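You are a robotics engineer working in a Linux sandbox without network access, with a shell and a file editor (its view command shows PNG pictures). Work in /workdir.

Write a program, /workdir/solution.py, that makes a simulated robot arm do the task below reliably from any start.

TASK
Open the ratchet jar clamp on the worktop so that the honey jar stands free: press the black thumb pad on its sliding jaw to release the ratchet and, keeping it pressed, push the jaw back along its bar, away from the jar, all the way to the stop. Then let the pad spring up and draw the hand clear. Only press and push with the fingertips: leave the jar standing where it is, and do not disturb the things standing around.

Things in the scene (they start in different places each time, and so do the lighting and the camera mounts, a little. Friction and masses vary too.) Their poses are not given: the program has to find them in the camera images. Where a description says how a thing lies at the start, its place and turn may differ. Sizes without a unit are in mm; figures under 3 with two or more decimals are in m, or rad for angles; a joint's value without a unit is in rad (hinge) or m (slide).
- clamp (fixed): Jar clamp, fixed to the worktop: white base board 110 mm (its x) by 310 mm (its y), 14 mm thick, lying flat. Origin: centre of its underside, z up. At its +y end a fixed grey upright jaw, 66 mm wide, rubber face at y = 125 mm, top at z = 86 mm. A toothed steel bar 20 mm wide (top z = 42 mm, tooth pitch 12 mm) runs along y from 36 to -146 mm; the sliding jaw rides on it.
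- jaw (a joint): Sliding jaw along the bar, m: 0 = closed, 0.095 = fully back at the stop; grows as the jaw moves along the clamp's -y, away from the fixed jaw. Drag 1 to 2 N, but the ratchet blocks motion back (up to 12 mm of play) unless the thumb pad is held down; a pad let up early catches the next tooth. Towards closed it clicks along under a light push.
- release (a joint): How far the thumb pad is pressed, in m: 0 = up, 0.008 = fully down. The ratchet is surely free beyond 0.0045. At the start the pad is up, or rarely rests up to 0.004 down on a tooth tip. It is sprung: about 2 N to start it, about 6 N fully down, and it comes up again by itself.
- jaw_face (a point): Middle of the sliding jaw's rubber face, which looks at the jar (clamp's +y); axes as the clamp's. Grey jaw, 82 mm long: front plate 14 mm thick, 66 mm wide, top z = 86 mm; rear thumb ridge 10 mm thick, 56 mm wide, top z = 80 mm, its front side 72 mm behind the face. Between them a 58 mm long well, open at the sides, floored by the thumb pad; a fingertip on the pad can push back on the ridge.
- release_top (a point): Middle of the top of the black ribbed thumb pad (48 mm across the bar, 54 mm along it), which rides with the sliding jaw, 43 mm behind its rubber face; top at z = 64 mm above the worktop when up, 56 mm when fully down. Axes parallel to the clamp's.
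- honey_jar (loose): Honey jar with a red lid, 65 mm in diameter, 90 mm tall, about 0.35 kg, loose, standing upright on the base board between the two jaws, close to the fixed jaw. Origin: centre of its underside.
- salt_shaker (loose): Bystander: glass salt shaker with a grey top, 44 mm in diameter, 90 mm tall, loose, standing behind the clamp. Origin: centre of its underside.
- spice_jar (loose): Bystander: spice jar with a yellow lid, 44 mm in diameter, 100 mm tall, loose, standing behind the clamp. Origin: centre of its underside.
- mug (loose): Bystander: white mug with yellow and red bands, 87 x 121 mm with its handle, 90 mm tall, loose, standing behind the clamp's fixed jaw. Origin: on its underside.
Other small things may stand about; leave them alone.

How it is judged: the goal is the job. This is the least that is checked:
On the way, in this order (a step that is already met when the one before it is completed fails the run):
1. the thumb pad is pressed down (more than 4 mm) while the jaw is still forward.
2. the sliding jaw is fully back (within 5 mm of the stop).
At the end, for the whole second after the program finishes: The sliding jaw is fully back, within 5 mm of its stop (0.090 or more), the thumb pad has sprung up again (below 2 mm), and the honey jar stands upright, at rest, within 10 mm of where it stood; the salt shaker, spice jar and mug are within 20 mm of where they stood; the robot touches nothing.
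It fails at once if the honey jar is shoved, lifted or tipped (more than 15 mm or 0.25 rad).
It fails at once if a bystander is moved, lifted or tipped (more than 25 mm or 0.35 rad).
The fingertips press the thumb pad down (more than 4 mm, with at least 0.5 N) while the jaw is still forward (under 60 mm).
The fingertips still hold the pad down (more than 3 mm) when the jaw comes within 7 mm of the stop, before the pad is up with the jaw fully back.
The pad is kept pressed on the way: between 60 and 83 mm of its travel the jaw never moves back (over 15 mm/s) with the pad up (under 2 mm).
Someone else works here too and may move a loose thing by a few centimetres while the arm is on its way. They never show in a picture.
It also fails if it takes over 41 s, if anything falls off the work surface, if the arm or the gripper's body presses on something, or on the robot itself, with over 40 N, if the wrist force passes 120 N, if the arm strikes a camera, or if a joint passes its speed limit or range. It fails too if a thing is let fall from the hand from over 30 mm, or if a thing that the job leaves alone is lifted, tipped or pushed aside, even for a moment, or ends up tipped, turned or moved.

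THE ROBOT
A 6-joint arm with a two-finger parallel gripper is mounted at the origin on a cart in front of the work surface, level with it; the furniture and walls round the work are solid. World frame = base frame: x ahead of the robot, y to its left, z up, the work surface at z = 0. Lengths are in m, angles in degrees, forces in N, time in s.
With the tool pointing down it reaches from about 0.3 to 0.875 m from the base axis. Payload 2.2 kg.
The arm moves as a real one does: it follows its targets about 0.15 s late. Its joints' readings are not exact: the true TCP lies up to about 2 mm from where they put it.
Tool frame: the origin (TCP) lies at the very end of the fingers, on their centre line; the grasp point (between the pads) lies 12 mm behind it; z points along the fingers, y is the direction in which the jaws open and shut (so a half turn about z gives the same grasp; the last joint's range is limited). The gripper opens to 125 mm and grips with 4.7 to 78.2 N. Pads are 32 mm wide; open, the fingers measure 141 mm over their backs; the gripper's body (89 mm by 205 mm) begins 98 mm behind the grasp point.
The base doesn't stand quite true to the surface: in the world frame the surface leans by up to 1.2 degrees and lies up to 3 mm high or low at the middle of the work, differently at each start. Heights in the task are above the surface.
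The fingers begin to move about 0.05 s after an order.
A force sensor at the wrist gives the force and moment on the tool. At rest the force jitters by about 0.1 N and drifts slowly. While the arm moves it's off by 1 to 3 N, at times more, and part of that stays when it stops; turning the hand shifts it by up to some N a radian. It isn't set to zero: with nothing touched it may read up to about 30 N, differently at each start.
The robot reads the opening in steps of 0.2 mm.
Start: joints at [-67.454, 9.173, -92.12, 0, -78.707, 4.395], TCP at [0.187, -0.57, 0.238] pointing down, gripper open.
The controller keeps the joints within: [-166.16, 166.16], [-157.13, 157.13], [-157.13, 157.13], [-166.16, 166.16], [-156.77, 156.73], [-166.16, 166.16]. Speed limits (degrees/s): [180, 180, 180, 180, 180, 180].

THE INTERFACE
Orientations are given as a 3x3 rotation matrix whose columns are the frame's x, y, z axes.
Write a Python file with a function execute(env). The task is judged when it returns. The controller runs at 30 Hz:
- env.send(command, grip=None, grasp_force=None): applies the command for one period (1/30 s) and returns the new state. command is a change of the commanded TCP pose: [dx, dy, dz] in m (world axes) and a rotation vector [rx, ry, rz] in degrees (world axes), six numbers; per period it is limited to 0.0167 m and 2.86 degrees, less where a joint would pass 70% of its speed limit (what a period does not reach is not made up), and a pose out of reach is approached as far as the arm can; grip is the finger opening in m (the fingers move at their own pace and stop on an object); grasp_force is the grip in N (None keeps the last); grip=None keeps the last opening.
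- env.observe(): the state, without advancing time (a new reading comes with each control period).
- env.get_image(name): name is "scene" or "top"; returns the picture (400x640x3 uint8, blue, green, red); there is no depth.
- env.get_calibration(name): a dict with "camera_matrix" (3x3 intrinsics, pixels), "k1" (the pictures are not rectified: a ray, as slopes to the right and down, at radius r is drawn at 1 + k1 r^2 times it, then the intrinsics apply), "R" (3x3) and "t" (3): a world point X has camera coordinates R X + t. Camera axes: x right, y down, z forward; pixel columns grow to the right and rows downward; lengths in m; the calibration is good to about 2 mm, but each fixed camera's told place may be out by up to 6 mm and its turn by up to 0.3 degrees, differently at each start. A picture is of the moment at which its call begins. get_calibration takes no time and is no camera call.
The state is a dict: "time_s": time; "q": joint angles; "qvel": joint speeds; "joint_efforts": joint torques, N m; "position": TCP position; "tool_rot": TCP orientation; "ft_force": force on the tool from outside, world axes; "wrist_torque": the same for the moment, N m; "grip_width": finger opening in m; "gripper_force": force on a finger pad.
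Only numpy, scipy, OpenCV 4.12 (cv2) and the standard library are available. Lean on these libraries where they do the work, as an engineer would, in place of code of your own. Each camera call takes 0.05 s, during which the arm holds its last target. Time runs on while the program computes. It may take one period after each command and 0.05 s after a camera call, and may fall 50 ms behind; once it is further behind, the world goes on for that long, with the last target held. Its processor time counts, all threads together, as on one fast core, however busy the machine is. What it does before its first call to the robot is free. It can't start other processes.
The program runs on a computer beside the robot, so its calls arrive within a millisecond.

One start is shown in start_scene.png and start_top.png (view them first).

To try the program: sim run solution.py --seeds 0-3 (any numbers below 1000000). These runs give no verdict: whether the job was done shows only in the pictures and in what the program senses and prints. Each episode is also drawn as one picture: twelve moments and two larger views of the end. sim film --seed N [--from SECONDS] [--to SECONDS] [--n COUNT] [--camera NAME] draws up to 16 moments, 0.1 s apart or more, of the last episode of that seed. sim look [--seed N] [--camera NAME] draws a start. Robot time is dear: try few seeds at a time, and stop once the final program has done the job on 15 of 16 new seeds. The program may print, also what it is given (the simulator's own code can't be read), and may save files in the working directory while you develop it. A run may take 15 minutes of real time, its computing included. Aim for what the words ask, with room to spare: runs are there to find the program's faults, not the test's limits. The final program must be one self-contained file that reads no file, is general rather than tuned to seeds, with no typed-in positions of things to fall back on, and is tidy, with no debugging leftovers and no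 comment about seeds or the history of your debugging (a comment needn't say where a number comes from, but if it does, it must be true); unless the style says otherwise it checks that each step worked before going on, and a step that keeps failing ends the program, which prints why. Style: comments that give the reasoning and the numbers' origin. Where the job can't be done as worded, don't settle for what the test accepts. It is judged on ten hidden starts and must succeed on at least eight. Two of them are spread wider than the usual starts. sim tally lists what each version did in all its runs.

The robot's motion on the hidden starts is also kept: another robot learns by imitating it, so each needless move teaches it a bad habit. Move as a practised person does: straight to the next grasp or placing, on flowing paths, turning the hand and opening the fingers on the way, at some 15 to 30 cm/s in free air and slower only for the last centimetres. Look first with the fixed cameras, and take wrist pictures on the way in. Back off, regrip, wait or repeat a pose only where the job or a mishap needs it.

View /workdir/start_scene.png

View /workdir/start_top.png

```bash
cd /workdir; ls -la; sim --help; sim run --help; sim look --help; sim film --help; nproc
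```

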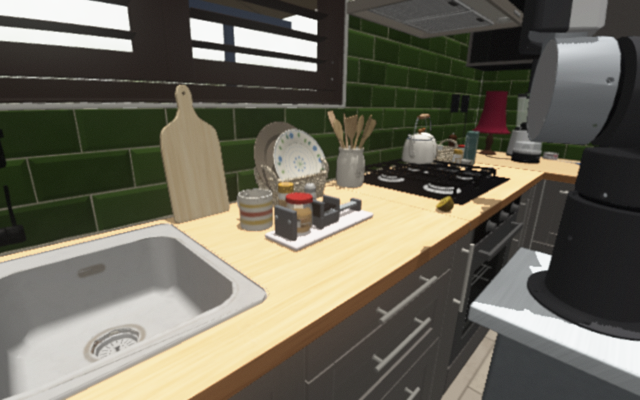

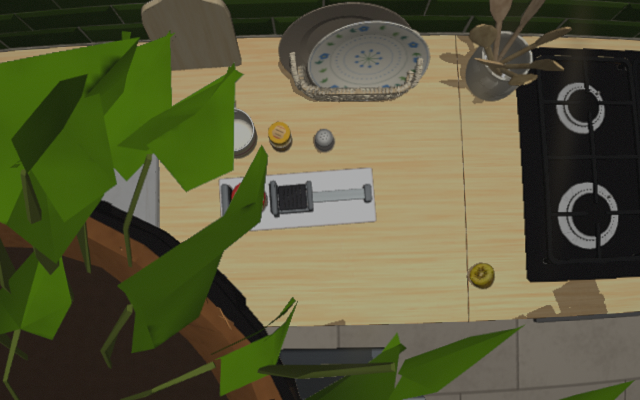

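```text
total 676
drwxr-xr-x  3 agent agent   4096 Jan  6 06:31 .
drwxr-xr-x 23 root  root    4096 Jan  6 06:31 ..
drwxr-xr-x  2 agent agent   4096 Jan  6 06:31 pics
-rw-r--r--  1 agent agent 350913 Jan  1  1970 start_scene.png
-rw-r--r--  1 agent agent 324950 Jan  1  1970 start_top.png
usage: sim [-h] {run,look,film,tally} ...

positional arguments:
  {run,look,film,tally}

options:
  -h, --help            show this help message and exit
usage: sim run [-h] [--seeds SEEDS] [--film] program

positional arguments:
  program

options:
  -h, --help     show this help message and exit
  --seeds SEEDS
  --film
usage: sim look [-h] [--seed SEED] [--camera CAMERA]

options:
  -h, --help       show this help message and exit
  --seed SEED
  --camera CAMERA
usage: sim film [-h] [--seed SEED] [--from START] [--to STOP] [--n N]
                [--camera CAMERA]

options:
  -h, --help       show this help message and exit
  --seed SEED
  --from START
  --to STOP
  --n N
  --camera CAMERA
4
```

```bash
cd /workdir; for s in 0 1 2 3 4 5 6 7; do sim look --seed $s; done; ls pics
```

```text
picture: /workdir/pics/look_1.png
picture: /workdir/pics/look_2.png
picture: /workdir/pics/look_3.png
picture: /workdir/pics/look_4.png
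picture: /workdir/pics/look_5.png
picture: /workdir/pics/look_6.png
picture: /workdir/pics/look_7.png
picture: /workdir/pics/look_8.png
look_1.png
look_2.png
look_3.png
look_4.png
look_5.png
look_6.png
look_7.png
look_8.png
```

```bash
cd /workdir; python3 -c "
import cv2,numpy as np
im=[cv2.imread(f'pics/look_{i}.png') for i in range(1,9)]
print(im[0].shape)
cv2.imwrite('m1.png',np.vstack(im[:4]));cv2.imwrite('m2.png',np.vstack(im[4:]))"
```

View /workdir/m1.png

View /workdir/m2.png

```text
(400, 640, 3)
```

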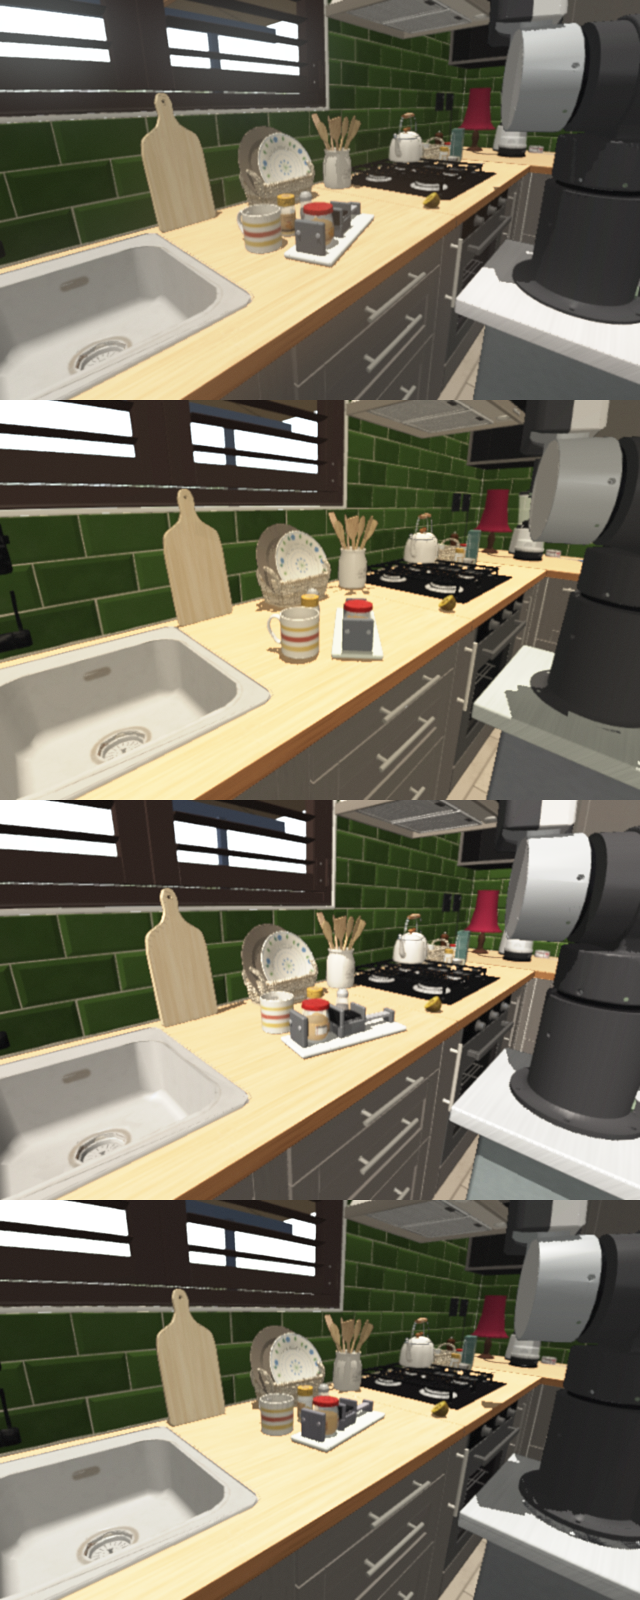

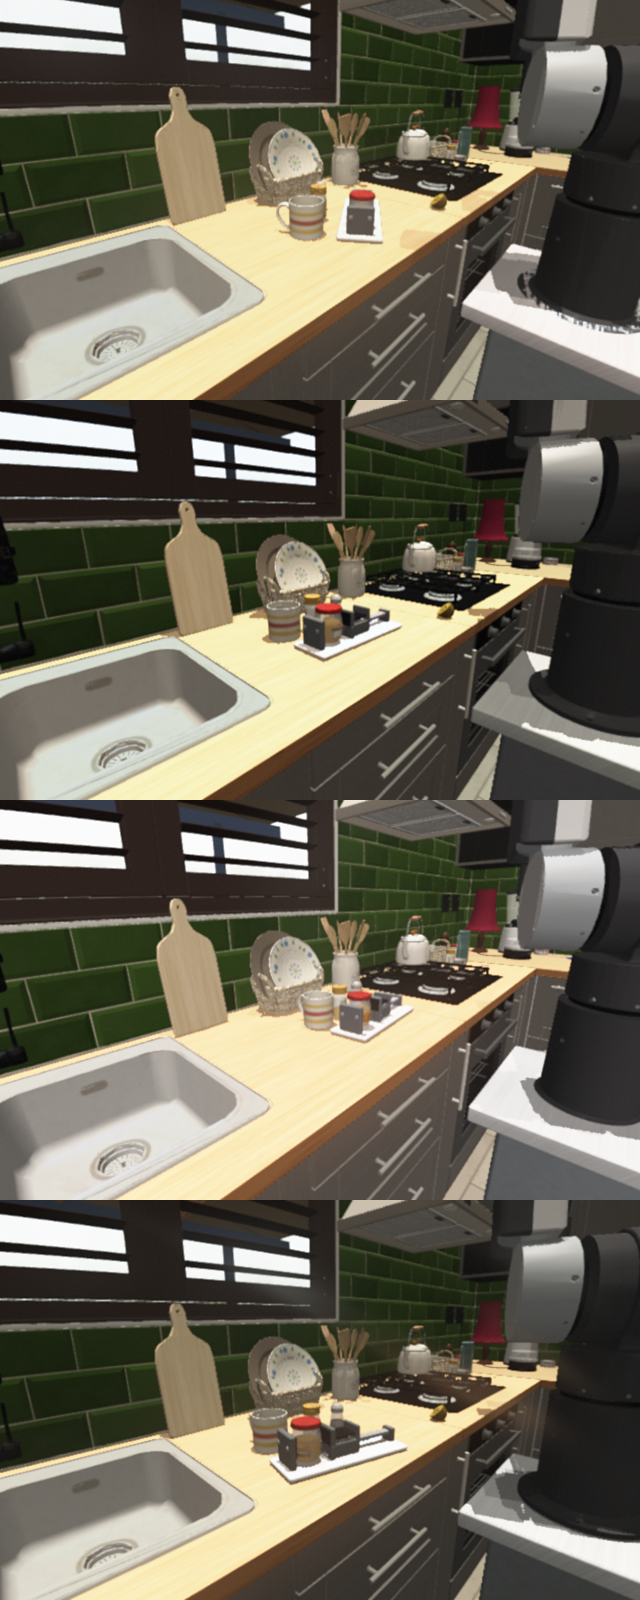

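```bash
cd /workdir; mkdir -p data; cat > cap.py <<'E'
import pickle, time, numpy as np
def execute(env):
    d={n:(env.get_image(n),env.get_calibration(n)) for n in ("scene","top")}
    d['state']=env.observe()
    pickle.dump(d,open(f"/workdir/data/c{time.time_ns()}.pkl","wb"))
    print(d['state'],d['top'][1],d['scene'][1])
E
sim run cap.py --seeds 0; ls data pics
for s in 0 1 2 3 4 5 6 7 8 9 10 11; do sim look --seed $s --camera top; done
```

```text
seed 0: ran (1.4 s)
  peaks (forces smoothed over 0.04 s; joint_speed as a share of its limit): {'wrist_N': 0.15, 'joint_speed': 0.0}
  printed:
    {'time_s': 0.1, 'q': array([-67.45288733,   9.5354182 , -92.12275691,   0.13837664,
           -78.73118889,   4.39550604]), 'qvel': array([ 1.76616865e-01,  8.69806049e-02,  7.31799378e-05,  4.81777449e-02,
           -8.02217611e-02,  7.91469877e-02]), 'joint_efforts': array([-2.35772940e-01, -3.95548151e+01,  3.39838236e+01, -1.83616719e+00,
            1.48326933e-02,  7.71295109e-03]), 'position': array([ 0.18748552, -0.56898403,  0.23453811]), 'tool_rot': array([[ 3.11074841e-01, -9.50385326e-01, -4.17993068e-04],
           [-9.50359951e-01, -3.11069695e-01,  7.18388020e-03],
           [-6.95747931e-03, -1.83748052e-03, -9.99974108e-01]]), 'ft_force': array([  3.58029544,   7.12570312, -12.19896447]), 'wrist_torque': array([0.22913276, 0.0141653 , 0.06912705]), 'gripper_force': 0.0, 'grip_width': 0.12509499999999998} {'camera_matrix': array([[696.88051778,   0.        , 313.29166307],
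           [  0.        , 696.88051778, 191.0606094 ],
           [  0.        ,   0.        ,   1.        ]]), 'k1': -0.2578470856259123, 'R': array([[ 0.0026303 , -0.99995587, -0.0090189 ],
           [-0.99002804, -0.00133369, -0.14086415],
           [ 0.1408459 ,  0.00929948, -0.98998785]]), 't': array([0.0759356 , 0.58512269, 1.30276742])} {'camera_matrix': array([[313.93181329,   0.        , 320.42638954],
           [  0.        , 313.93181329, 201.01818434],
           [  0.        ,   0.        ,   1.        ]]), 'k1': -0.03910704138615444, 'R': array([[-0.73315519, -0.67925992, -0.03300652],
           [-0.17697558,  0.23742998, -0.95514745],
           [ 0.65663012, -0.69442996, -0.29428544]]), 't': array([0.43446704, 0.15050486, 0.52438875])}
1 run
data:
c1799217143361355891.pkl

pics:
look_1.png
look_2.png
look_3.png
look_4.png
look_5.png
look_6.png
look_7.png
look_8.png
picture: /workdir/pics/look_9.png
picture: /workdir/pics/look_10.png
picture: /workdir/pics/look_11.png
picture: /workdir/pics/look_12.png
picture: /workdir/pics/look_13.png
picture: /workdir/pics/look_14.png
picture: /workdir/pics/look_15.png
picture: /workdir/pics/look_16.png
picture: /workdir/pics/look_17.png
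picture: /workdir/pics/look_18.png
picture: /workdir/pics/look_19.png
picture: /workdir/pics/look_20.png
```

```bash
cd /workdir; python3 -c "
import cv2,numpy as np
im=[cv2.imread(f'pics/look_{i}.png') for i in range(9,21)]
cv2.imwrite('m1.png',np.vstack([np.hstack(im[i:i+3]) for i in range(0,12,3)]))"
```

View /workdir/m1.png

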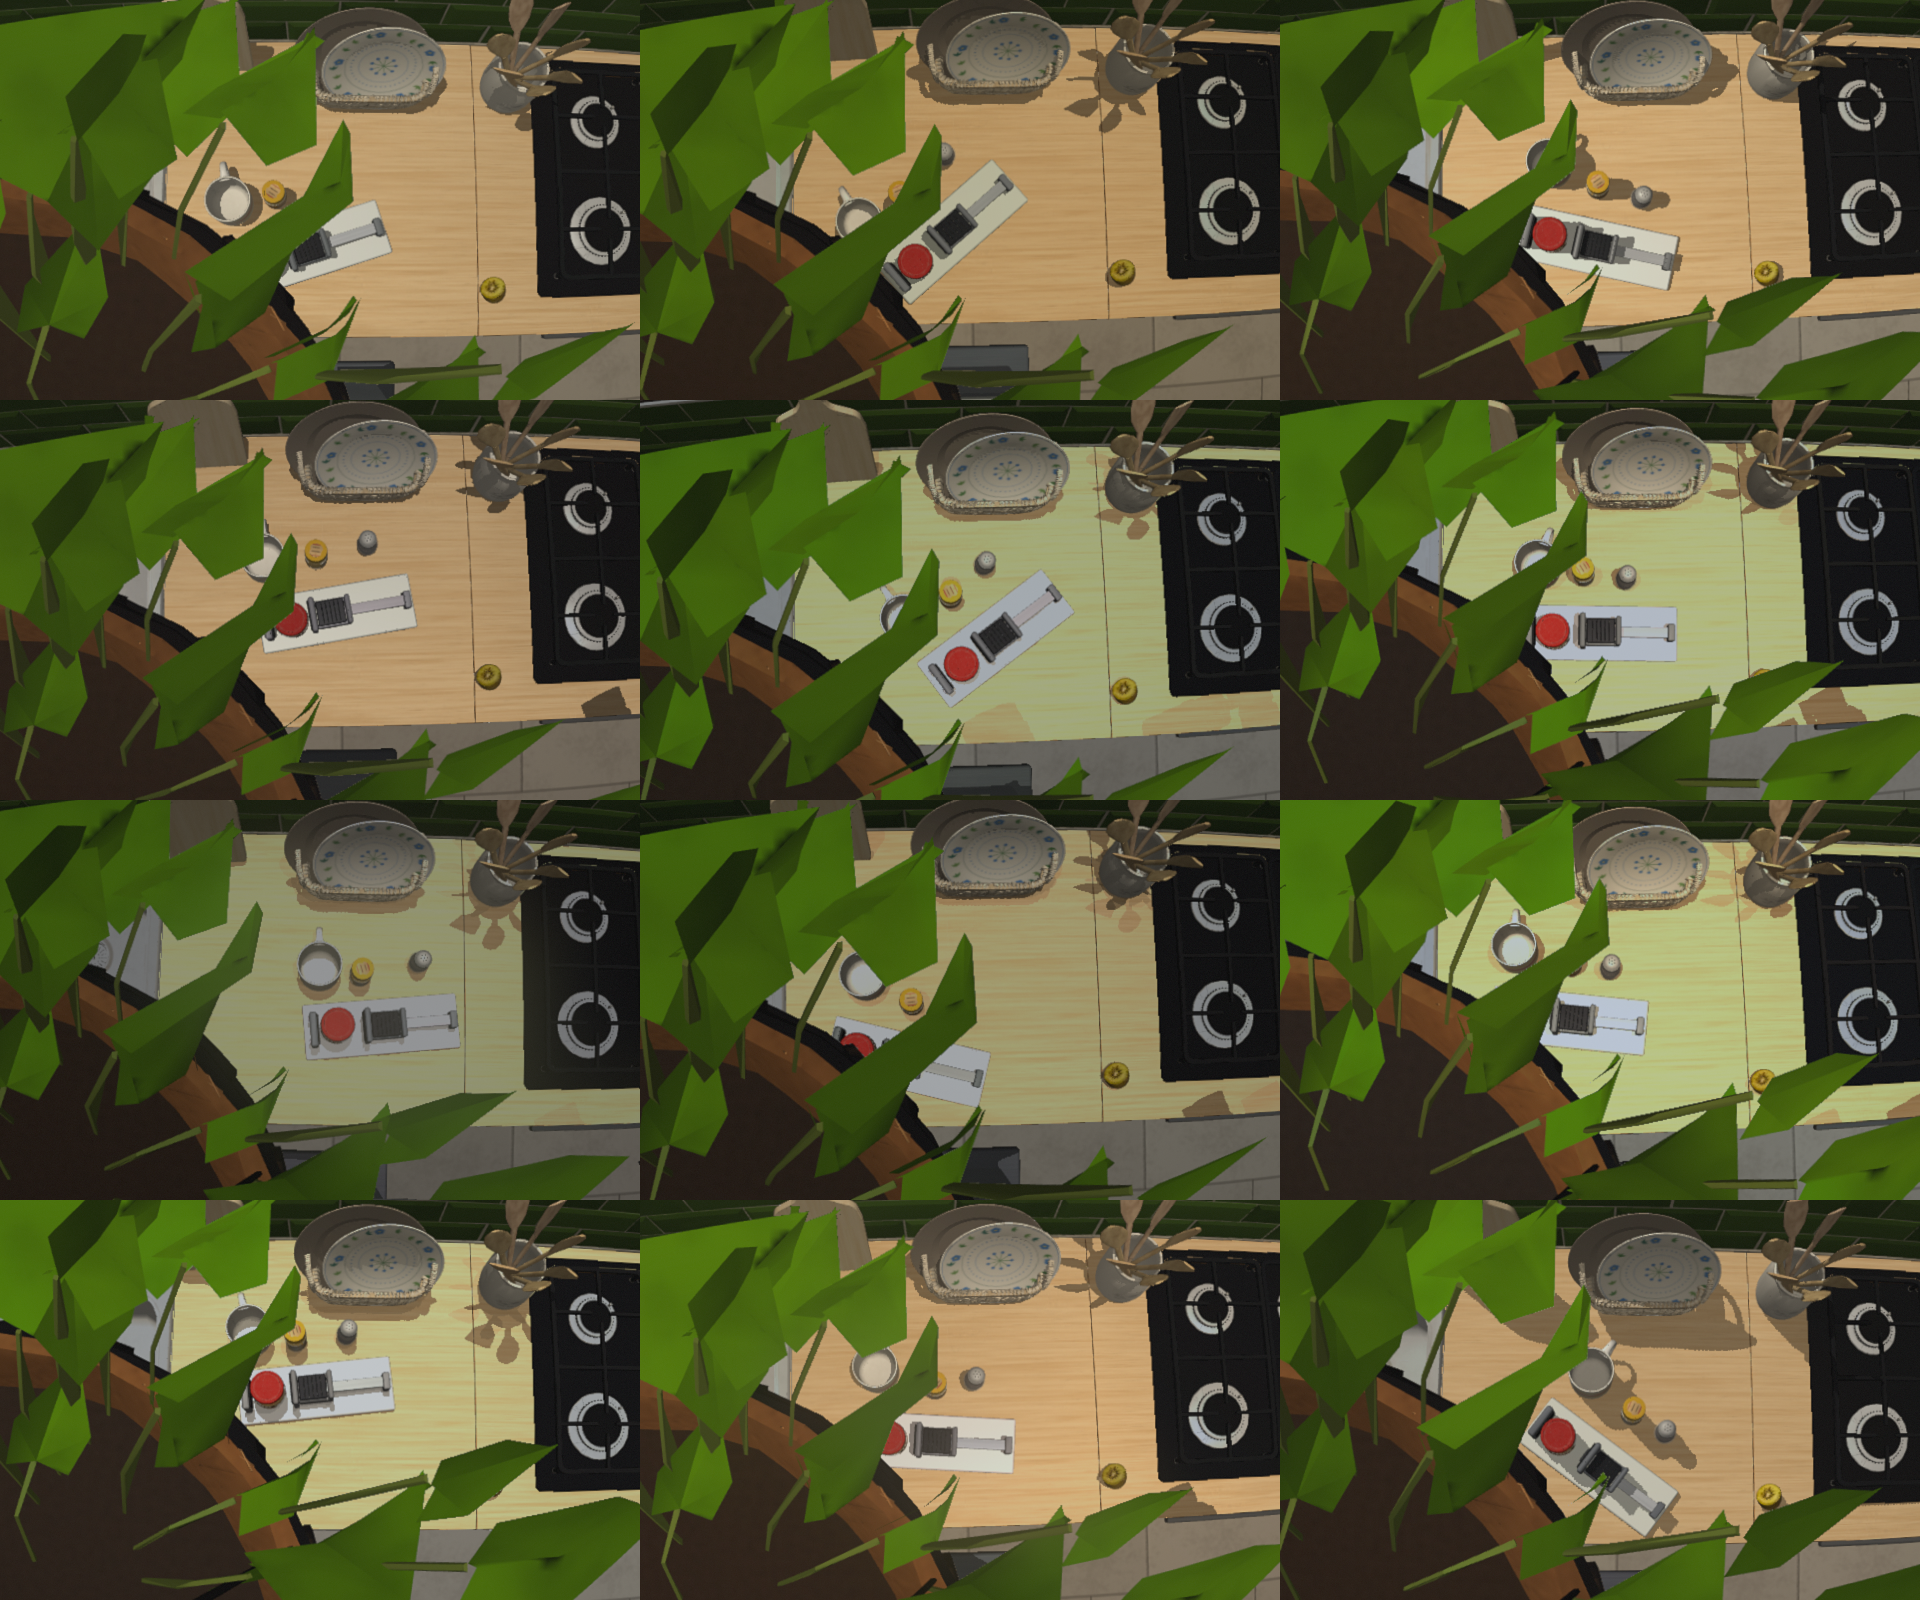

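```bash
cd /workdir; rm data/*; sed -i '/print/d' cap.py; sim run cap.py --seeds 0-23 | tail -3; python3 - <<'E'
import glob,os
for i,f in enumerate(sorted(glob.glob('data/c*.pkl'))): os.rename(f,f'data/s{i:03d}.pkl')
import pickle,cv2,numpy as np
rows=[]
for i in (4,6,1,11):
    d=pickle.load(open(f'data/s{i:03d}.pkl','rb'))
    r=[]
    for n in('top','scene'):
        im,c=d[n]; print(n,-c['R'].T@c['t'])
        X=c['R']@np.array([.53,.05,.04])+c['t'];u=(c['camera_matrix']@(X/X[2]))[:2]
        w=130 if n=='top' else 90
        r.append(cv2.resize(cv2.getRectSubPix(im,(2*w,int(w*1.3)),(float(u[0]),float(u[1]))),(900,585),interpolation=cv2.INTER_CUBIC))
    rows.append(np.hstack(r))
cv2.imwrite('m1.png',np.vstack(rows))
E
```

View /workdir/m1.png

```text
seed 23: ran (1.4 s)
  peaks (forces smoothed over 0.04 s; joint_speed as a share of its limit): {'wrist_N': 0.15, 'joint_speed': 0.0}
24 run
top [0.41311673 0.07220847 1.36698631]
scene [0.01602113 0.65033337 0.33502536]
top [0.39918469 0.04400148 1.3979408 ]
scene [0.02325045 0.65368024 0.3409008 ]
top [0.36889887 0.05325544 1.38316194]
scene [-5.35820763e-04  6.36564921e-01  3.05791696e-01]
top [0.36183393 0.07502893 1.35909114]
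scene [-0.01443179  0.65279499  0.31306939]
```

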